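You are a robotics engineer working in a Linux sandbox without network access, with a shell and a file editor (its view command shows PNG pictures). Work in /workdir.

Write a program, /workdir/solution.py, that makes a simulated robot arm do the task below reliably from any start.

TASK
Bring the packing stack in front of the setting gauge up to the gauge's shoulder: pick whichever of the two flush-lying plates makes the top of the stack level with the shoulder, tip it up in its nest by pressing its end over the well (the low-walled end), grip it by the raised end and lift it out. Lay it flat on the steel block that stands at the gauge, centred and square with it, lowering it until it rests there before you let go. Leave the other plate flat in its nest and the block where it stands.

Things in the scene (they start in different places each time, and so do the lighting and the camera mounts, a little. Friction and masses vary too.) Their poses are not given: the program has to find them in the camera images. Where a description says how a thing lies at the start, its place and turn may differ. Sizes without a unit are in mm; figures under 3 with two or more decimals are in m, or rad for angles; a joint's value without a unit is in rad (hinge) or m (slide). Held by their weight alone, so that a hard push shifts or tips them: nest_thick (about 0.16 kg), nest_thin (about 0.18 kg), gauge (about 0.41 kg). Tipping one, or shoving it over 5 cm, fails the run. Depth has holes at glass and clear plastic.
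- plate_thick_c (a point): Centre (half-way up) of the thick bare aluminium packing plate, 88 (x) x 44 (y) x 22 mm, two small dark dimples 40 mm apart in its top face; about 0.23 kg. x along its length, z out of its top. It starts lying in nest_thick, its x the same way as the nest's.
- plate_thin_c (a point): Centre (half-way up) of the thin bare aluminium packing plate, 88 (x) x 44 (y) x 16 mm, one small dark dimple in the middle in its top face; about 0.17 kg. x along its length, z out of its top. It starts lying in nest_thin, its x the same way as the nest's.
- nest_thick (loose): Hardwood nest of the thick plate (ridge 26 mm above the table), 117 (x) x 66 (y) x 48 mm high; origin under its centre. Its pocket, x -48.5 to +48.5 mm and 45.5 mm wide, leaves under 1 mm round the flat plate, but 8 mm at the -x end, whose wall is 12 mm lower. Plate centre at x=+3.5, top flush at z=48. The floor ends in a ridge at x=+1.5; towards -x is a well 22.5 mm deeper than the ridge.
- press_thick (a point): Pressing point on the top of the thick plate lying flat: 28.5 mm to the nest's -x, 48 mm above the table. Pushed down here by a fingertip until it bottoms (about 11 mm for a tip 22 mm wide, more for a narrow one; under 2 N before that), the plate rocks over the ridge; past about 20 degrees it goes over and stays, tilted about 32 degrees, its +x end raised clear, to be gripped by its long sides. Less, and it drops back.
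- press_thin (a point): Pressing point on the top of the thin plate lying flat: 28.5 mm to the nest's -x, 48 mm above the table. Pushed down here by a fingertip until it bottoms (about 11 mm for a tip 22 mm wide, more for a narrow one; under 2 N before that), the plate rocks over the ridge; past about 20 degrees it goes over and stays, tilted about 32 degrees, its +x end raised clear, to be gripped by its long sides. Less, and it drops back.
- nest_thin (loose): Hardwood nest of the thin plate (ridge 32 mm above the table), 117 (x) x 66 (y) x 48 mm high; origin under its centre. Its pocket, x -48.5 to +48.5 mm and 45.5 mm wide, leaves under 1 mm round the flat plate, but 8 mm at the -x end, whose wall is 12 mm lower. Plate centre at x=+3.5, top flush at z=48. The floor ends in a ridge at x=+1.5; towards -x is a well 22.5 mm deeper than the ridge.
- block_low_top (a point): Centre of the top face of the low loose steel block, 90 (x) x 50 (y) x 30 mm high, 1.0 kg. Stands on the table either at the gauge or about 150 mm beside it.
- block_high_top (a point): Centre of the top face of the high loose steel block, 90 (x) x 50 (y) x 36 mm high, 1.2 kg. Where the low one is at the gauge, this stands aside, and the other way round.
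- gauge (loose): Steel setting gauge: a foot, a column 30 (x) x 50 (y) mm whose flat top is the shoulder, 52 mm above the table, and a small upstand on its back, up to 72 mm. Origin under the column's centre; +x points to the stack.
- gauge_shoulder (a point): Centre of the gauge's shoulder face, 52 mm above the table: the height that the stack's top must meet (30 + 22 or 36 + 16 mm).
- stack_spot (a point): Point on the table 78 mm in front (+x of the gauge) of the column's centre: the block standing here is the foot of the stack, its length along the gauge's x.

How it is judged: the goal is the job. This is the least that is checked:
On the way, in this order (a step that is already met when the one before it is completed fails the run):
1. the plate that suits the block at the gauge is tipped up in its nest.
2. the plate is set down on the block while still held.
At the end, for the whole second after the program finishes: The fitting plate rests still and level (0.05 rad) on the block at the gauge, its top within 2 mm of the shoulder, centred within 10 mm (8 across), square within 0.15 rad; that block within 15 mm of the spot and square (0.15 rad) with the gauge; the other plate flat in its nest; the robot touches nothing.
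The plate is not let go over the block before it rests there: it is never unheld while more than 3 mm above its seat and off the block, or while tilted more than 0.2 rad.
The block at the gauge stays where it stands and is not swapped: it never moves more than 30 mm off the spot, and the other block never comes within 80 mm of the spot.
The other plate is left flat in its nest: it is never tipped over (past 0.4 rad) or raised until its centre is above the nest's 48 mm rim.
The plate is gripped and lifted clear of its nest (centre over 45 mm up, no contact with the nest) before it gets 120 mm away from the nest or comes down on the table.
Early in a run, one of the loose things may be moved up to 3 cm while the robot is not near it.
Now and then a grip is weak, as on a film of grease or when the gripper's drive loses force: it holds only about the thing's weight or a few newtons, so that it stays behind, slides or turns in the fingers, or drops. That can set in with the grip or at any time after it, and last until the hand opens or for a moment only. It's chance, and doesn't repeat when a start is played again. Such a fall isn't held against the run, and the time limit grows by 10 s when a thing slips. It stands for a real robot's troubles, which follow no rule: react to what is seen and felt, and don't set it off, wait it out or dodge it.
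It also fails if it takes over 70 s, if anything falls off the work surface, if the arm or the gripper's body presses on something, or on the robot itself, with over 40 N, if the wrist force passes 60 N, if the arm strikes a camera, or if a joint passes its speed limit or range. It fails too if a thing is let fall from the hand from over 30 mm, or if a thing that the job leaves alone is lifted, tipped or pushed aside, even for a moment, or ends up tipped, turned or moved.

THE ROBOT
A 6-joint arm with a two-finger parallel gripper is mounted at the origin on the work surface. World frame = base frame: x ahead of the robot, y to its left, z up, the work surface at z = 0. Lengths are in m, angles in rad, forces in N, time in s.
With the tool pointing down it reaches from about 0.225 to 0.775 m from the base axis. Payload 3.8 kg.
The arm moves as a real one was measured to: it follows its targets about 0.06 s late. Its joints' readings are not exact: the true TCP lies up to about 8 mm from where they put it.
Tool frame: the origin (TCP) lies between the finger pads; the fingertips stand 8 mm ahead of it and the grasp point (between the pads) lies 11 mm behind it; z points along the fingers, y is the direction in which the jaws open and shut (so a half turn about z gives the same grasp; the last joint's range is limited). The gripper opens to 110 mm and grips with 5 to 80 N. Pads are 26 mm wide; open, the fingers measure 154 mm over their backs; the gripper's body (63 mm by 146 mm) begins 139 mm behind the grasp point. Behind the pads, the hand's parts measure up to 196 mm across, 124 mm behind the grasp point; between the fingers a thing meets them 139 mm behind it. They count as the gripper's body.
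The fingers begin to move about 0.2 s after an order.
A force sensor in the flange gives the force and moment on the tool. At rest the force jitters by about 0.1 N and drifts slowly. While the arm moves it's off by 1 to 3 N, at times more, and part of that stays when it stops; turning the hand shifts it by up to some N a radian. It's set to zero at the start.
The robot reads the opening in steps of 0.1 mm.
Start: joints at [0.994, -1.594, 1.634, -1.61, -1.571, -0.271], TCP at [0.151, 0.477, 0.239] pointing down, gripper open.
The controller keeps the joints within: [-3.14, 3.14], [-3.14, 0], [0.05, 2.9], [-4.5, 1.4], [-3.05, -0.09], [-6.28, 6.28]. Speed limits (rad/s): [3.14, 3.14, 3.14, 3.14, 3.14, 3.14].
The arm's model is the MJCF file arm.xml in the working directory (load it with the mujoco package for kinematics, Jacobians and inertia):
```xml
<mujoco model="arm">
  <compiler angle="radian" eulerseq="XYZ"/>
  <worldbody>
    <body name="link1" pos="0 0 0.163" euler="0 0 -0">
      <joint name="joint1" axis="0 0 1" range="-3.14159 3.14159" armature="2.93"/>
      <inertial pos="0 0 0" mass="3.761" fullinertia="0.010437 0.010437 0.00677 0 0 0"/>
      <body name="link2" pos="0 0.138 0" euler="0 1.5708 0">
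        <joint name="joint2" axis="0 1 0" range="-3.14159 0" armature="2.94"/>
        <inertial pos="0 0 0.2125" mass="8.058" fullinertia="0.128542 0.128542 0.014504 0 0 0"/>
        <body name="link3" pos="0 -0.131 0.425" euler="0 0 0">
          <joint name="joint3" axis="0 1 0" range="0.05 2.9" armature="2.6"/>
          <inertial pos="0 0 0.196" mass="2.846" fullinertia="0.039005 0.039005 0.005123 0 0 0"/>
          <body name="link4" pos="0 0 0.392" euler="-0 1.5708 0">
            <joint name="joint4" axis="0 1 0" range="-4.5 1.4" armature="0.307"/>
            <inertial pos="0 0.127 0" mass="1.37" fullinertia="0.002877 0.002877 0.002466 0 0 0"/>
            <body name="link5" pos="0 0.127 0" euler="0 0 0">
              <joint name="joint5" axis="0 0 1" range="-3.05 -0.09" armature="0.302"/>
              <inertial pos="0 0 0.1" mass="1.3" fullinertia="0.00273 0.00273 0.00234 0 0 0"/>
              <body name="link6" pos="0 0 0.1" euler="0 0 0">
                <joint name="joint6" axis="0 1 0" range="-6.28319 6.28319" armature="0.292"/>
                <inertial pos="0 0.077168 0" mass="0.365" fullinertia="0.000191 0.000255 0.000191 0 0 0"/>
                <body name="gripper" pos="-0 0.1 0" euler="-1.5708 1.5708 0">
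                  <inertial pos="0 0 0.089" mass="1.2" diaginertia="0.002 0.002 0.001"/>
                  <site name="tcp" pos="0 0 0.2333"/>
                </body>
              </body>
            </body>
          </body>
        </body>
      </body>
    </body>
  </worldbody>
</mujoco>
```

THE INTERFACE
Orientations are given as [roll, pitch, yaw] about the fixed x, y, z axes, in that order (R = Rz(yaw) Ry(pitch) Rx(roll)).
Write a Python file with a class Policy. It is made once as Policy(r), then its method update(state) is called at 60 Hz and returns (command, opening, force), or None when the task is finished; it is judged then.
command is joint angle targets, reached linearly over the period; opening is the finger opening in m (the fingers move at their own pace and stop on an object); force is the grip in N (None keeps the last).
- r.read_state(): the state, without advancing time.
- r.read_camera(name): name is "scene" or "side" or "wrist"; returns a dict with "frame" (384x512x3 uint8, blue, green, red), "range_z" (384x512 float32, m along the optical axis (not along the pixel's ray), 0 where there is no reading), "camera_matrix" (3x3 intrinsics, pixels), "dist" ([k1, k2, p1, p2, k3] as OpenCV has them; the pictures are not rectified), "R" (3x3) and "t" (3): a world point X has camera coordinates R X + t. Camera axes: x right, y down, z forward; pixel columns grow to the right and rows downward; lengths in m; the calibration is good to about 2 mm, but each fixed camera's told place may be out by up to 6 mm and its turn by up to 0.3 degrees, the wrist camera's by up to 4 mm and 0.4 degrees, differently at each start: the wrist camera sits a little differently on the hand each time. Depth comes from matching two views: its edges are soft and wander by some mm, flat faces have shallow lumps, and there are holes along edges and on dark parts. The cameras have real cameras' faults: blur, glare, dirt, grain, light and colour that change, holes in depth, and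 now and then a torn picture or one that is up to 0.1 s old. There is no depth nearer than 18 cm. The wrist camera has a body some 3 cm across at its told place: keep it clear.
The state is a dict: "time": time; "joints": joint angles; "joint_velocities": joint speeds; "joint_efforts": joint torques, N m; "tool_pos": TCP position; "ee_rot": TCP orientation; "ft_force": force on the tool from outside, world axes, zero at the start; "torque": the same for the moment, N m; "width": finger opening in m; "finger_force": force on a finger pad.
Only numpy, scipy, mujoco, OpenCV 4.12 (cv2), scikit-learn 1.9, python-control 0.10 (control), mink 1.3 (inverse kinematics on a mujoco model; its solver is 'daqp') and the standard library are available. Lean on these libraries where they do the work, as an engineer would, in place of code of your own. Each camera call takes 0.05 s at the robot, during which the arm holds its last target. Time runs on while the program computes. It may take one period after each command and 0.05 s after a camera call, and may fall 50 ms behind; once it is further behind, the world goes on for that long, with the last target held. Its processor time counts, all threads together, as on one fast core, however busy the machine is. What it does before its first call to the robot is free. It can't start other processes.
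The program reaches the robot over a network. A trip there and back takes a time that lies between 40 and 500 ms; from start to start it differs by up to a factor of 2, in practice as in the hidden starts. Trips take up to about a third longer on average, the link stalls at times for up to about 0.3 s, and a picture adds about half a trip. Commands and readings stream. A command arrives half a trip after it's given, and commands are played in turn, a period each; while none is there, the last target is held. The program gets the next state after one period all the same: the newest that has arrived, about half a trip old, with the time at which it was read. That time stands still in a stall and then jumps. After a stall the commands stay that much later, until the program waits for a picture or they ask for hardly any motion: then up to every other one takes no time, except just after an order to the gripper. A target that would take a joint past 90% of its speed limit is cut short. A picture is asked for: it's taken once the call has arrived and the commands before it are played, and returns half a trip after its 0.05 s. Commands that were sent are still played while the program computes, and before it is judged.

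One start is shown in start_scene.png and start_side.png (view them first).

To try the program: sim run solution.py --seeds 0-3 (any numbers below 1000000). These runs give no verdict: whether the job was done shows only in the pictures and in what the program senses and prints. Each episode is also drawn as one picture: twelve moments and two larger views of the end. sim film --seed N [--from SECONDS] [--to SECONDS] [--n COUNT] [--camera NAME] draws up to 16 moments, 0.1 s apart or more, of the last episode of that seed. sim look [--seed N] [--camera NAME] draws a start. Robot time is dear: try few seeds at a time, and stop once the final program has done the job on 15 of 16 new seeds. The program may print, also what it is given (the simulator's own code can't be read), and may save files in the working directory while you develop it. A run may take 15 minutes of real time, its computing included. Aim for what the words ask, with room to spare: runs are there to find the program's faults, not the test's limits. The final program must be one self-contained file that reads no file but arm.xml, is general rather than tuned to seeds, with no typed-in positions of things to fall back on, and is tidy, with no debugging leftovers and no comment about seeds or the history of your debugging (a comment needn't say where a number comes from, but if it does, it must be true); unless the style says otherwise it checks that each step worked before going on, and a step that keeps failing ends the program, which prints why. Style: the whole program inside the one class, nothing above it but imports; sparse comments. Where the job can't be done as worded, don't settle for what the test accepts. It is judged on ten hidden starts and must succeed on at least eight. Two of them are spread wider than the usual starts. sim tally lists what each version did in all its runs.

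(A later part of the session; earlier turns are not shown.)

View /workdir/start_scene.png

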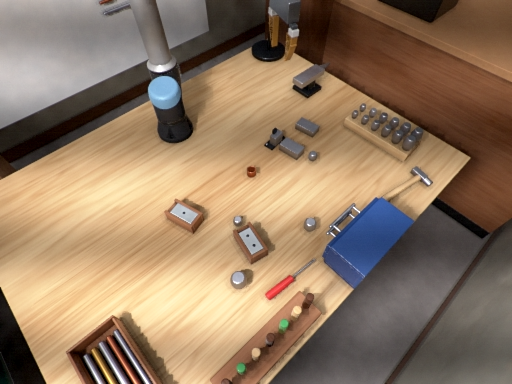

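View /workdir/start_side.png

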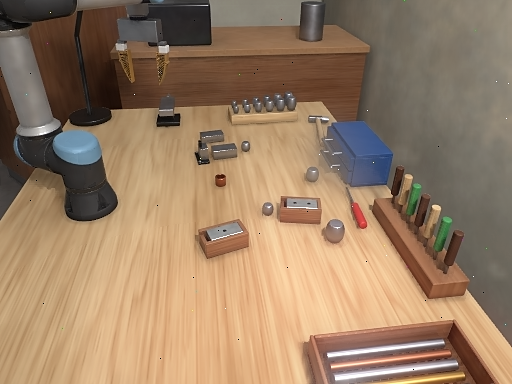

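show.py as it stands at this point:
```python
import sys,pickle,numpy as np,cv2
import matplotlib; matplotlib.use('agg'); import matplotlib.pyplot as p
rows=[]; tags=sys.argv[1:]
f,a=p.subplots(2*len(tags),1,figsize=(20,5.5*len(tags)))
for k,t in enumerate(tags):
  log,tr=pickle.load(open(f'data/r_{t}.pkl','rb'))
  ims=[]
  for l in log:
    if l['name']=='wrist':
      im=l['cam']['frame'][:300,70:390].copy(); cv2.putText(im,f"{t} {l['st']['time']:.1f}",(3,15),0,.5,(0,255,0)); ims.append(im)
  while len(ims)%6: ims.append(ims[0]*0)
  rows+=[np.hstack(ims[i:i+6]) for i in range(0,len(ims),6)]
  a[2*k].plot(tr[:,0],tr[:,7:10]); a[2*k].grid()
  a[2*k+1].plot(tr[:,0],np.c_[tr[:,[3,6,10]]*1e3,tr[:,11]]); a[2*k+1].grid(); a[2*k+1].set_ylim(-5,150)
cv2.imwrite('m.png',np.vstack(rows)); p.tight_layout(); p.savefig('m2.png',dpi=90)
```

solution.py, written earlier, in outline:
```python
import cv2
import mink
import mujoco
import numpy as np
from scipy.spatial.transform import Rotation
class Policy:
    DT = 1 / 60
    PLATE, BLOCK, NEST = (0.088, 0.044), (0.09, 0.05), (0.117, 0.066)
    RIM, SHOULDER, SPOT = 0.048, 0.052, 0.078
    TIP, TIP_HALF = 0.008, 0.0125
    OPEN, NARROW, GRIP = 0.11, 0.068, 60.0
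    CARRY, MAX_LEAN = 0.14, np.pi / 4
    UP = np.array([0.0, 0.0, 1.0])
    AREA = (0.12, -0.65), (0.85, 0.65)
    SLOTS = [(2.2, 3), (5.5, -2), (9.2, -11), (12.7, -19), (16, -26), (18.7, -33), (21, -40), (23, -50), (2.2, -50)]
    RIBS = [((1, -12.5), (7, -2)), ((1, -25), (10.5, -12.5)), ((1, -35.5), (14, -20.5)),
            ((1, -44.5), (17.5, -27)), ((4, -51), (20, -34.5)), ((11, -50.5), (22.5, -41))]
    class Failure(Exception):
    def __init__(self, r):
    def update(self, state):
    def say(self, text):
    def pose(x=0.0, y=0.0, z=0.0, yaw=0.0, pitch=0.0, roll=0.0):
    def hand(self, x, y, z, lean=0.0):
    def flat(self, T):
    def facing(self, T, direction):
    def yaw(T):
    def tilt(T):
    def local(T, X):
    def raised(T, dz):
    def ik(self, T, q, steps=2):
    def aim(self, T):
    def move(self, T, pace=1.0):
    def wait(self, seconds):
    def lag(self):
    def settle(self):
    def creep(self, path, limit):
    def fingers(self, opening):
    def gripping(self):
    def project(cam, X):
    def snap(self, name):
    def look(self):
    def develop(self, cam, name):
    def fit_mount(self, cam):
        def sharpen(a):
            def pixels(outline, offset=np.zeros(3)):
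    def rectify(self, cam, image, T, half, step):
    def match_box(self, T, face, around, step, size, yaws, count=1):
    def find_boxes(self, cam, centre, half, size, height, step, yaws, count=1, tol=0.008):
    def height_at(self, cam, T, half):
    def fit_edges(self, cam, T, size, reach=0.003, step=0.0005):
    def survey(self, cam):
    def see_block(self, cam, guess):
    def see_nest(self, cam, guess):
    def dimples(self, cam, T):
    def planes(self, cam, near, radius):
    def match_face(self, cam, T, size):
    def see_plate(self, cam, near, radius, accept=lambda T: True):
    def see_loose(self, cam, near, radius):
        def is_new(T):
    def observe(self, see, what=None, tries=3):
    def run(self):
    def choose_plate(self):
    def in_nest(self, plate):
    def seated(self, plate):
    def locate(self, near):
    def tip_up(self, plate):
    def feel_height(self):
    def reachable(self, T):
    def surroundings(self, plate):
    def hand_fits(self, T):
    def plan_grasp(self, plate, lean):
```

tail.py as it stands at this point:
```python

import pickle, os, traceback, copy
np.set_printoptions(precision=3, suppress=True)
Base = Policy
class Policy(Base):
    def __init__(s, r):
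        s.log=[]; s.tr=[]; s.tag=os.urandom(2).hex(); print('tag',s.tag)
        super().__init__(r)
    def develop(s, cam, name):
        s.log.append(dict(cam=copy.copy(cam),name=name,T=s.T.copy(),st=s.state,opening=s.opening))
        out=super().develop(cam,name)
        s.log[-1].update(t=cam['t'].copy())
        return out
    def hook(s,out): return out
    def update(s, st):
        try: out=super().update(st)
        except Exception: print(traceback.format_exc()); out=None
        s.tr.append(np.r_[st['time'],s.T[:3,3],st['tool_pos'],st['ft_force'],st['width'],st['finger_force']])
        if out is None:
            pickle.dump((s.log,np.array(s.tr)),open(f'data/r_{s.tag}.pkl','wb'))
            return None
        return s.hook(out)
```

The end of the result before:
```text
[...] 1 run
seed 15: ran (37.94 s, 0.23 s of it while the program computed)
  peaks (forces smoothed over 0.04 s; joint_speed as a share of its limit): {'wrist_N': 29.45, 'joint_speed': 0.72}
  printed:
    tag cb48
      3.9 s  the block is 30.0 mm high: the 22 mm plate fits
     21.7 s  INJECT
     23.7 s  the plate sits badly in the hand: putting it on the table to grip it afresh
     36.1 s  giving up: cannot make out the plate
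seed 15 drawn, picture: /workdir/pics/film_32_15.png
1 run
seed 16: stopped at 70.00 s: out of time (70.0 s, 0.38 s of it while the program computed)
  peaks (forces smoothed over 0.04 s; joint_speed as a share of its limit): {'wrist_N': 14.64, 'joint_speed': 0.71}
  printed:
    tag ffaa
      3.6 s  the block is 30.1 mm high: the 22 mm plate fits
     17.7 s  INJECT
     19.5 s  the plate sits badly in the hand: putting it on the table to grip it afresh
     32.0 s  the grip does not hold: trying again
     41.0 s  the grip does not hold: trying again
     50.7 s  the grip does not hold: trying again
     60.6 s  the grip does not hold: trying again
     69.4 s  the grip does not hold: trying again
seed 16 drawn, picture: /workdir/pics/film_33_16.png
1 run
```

```bash
cd /workdir; sed -i "s/        if out is None:/        if out is None or st['time']>67:/" tail.py; python show.py cb48; sim film --seed 13 --from 18 --to 34 --n 16 --camera wrist; sim film --seed 16 --from 17 --to 33 --n 16 --camera wrist; sim film --seed 15 --from 21 --to 33 --n 16 --camera side
```

View /workdir/m.png

```text
picture: /workdir/pics/part_0_13.png
picture: /workdir/pics/part_1_16.png
picture: /workdir/pics/part_2_15.png
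```

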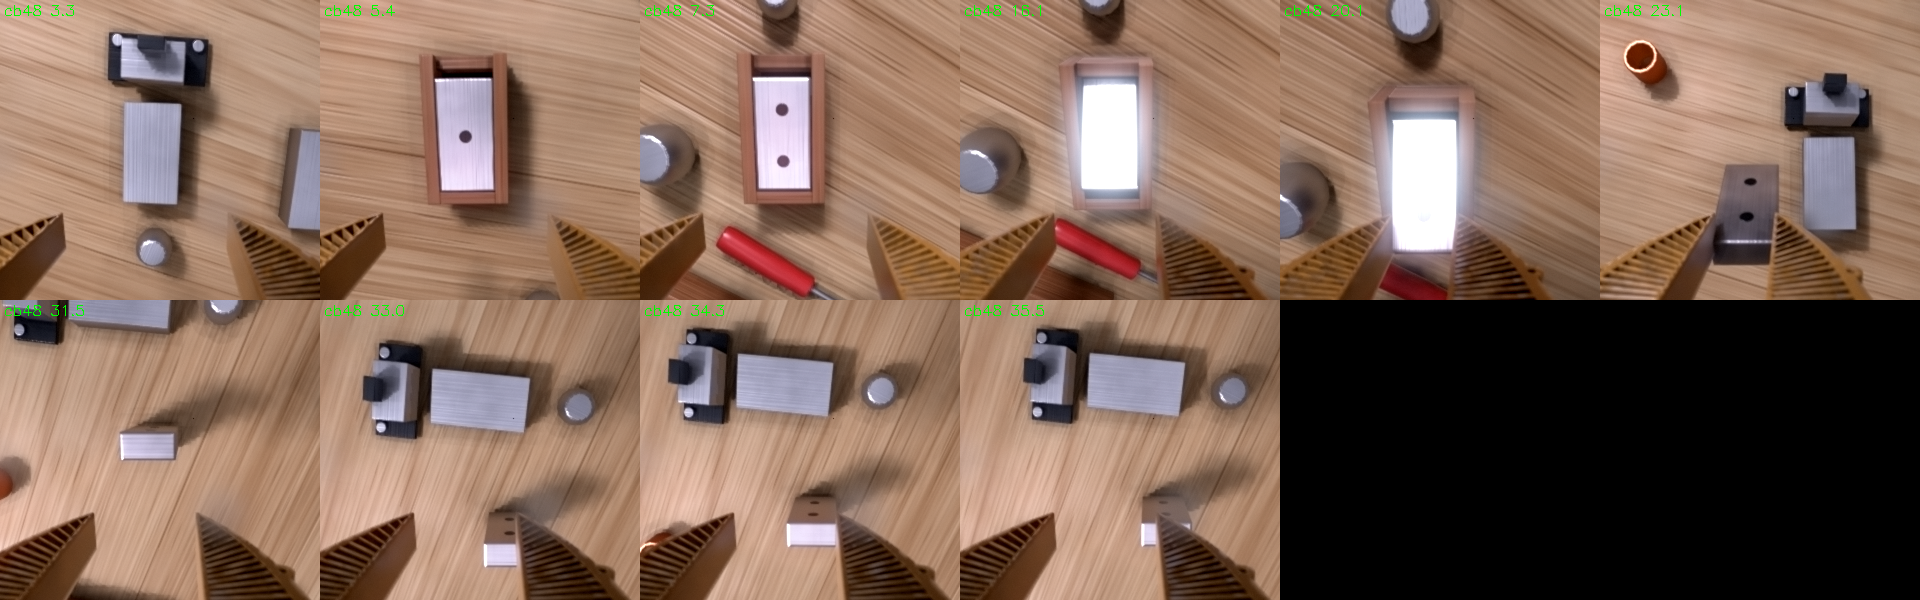

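View /workdir/pics/part_0_13.png

View /workdir/pics/part_1_16.png

```bash
cd /workdir; cat > rp.py <<'E'
import sys,pickle,numpy as np,cv2,copy
from solution import Policy
np.set_printoptions(precision=3,suppress=True)
def load(tag):
  log,tr=pickle.load(open(f'data/r_{tag}.pkl','rb')); out=[]
  for l in log:
    po=Policy(None); po.T=l['T']; po.state=l['st']; po.opening=-1
    c=copy.copy(l['cam']); c['t']=l['t']; out.append((po,po.develop(c,l['name']),l))
  return out
if __name__=='__main__':
  o=load(sys.argv[1]); rows=[]
  for i in map(int,sys.argv[2:]):
    po,c,l=o[i]; print(i,l['st']['time'])
    near=(po.T@po.pose(-.05,0,.05))[:3,3]
    for T in po.planes(c,near,.15):
      print('  ',T[:3,3],round(po.tilt(T),2),[round(po.match_face(c,T,s)[1],2) for s in (po.PLATE,(.088,.022),(.044,.022))])
    h=cv2.applyColorMap((np.nan_to_num(c['height'])/.13*255).clip(0,255).astype(np.uint8),cv2.COLORMAP_TURBO); h[np.isnan(c['height'])]=255
    rows.append(np.hstack([c['frame'],h,cv2.cvtColor(np.uint8(c['metal'])*255,cv2.COLOR_GRAY2BGR)]))
  cv2.imwrite('m.png',np.vstack(rows))
E
python rp.py cb48 4 5 6 7
```

View /workdir/m.png

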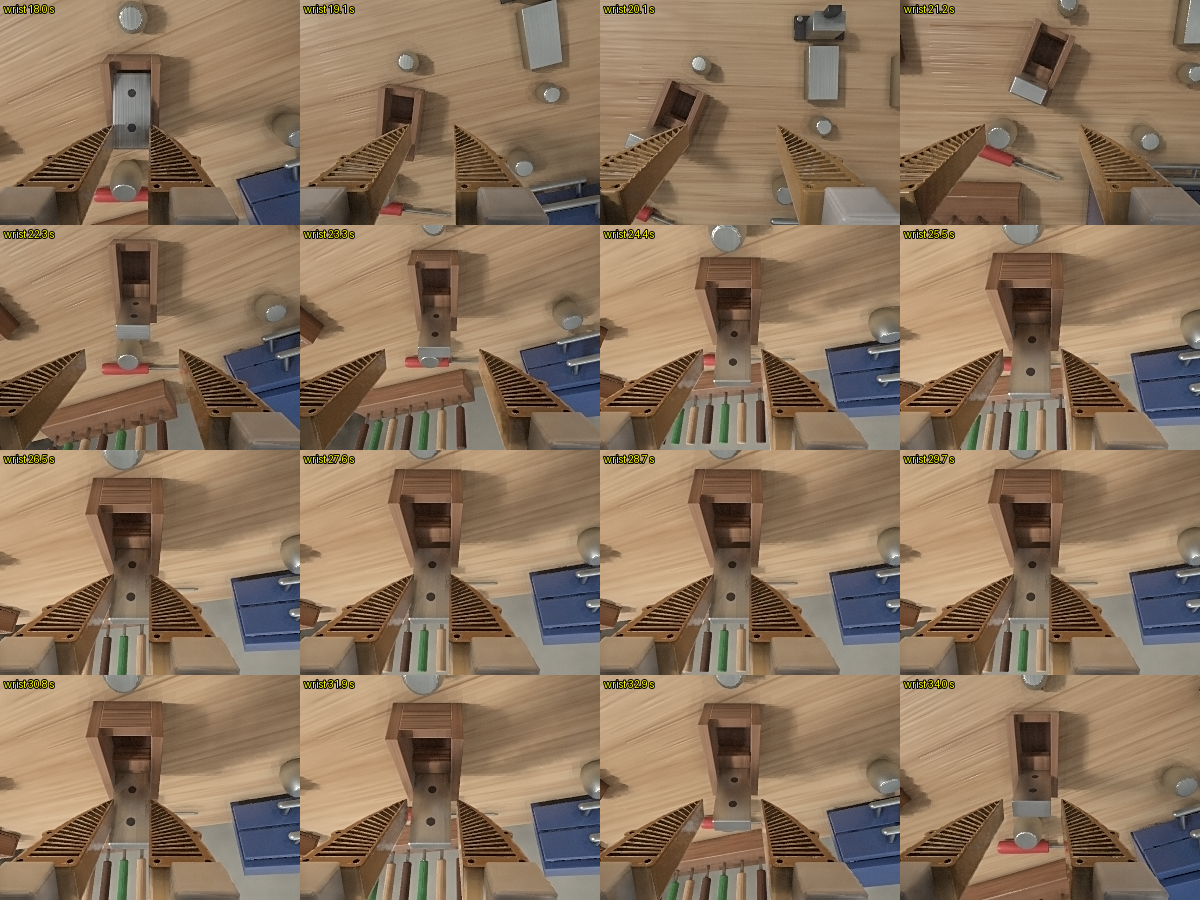

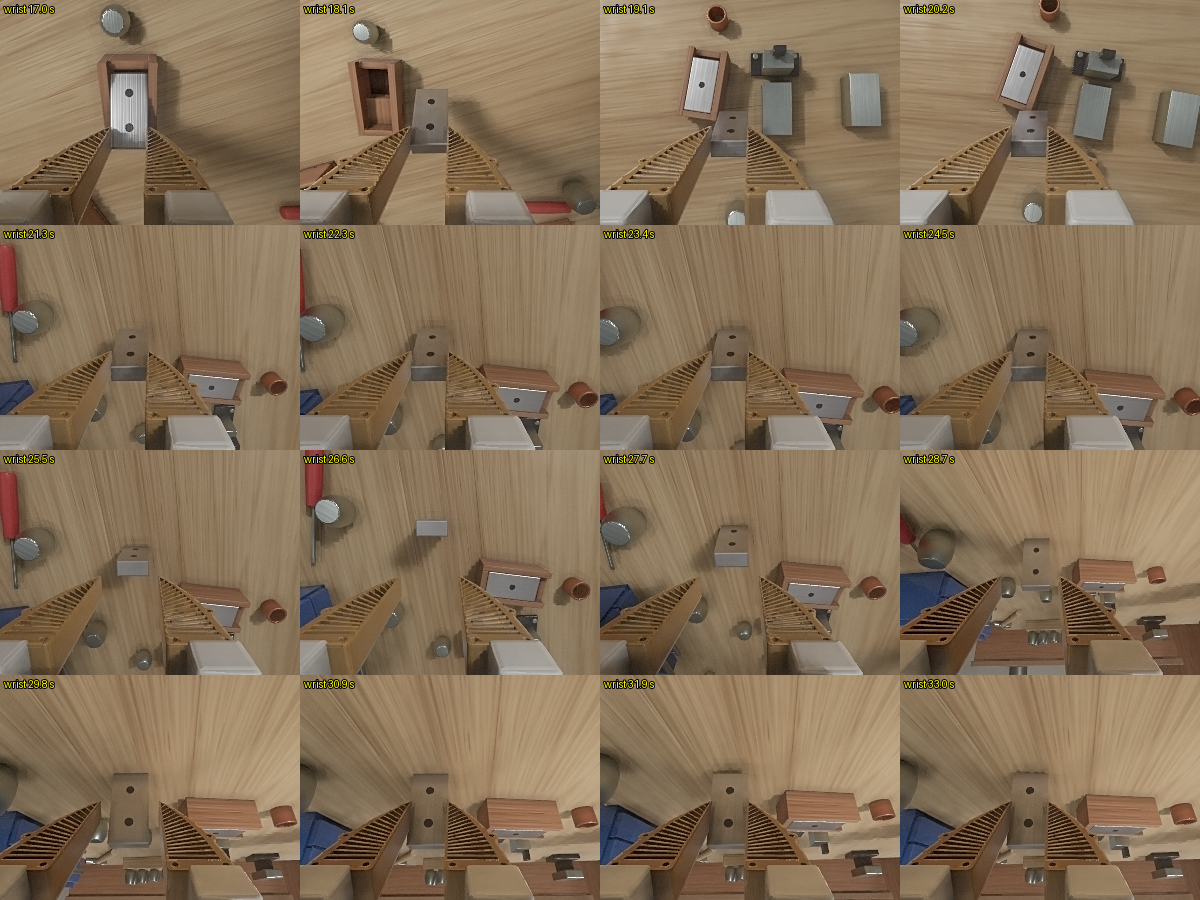

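```text
4 16.1167
   [ 0.658 -0.231  0.05 ] 0.56 [0.76, 0.53, 0.44]
   [ 0.671 -0.224  0.053] 0.02 [0.36, 0.47, 0.46]
   [ 0.736 -0.309  0.062] 0.03 [0.35, 0.28, 0.59]
   [ 0.717 -0.318  0.05 ] 1.29 [0.25, 0.28, 0.55]
   [ 0.587 -0.281  0.037] 0.44 [0.05, 0.06, 0.12]
5 20.0583
   [ 0.658 -0.234  0.062] 0.57 [0.61, 0.44, 0.4]
   [ 0.648 -0.237  0.053] 0.01 [0.33, 0.35, 0.42]
   [ 0.735 -0.31   0.062] 0.04 [0.32, 0.27, 0.61]
   [ 0.716 -0.315  0.046] 1.37 [0.3, 0.39, 0.68]
   [ 0.578 -0.284  0.038] 0.02 [0.12, 0.23, 0.45]
   [ 0.58  -0.281  0.035] 0.04 [0.06, 0.12, 0.23]
6 23.0667
   [0.427 0.308 0.034] 0.01 [0.77, 0.57, 0.48]
   [0.43  0.309 0.031] 0.01 [0.52, 0.47, 0.42]
   [0.469 0.247 0.118] 0.83 [0.79, 0.54, 0.49]
   [0.502 0.249 0.142] 0.75 [0.17, 0.25, 0.5]
   [0.355 0.285 0.055] 0.01 [0.37, 0.44, 0.6]
   [0.367 0.288 0.041] 1.55 [0.48, 0.43, 0.56]
7 31.4833
   [0.439 0.295 0.033] 0.0 [0.41, 0.79, 0.75]
   [0.437 0.284 0.024] 1.53 [0.68, 0.58, 0.52]
   [0.501 0.2   0.092] 0.01 [0.23, 0.43, 0.82]
   [0.511 0.326 0.036] 0.91 [0.09, 0.17, 0.31]
```

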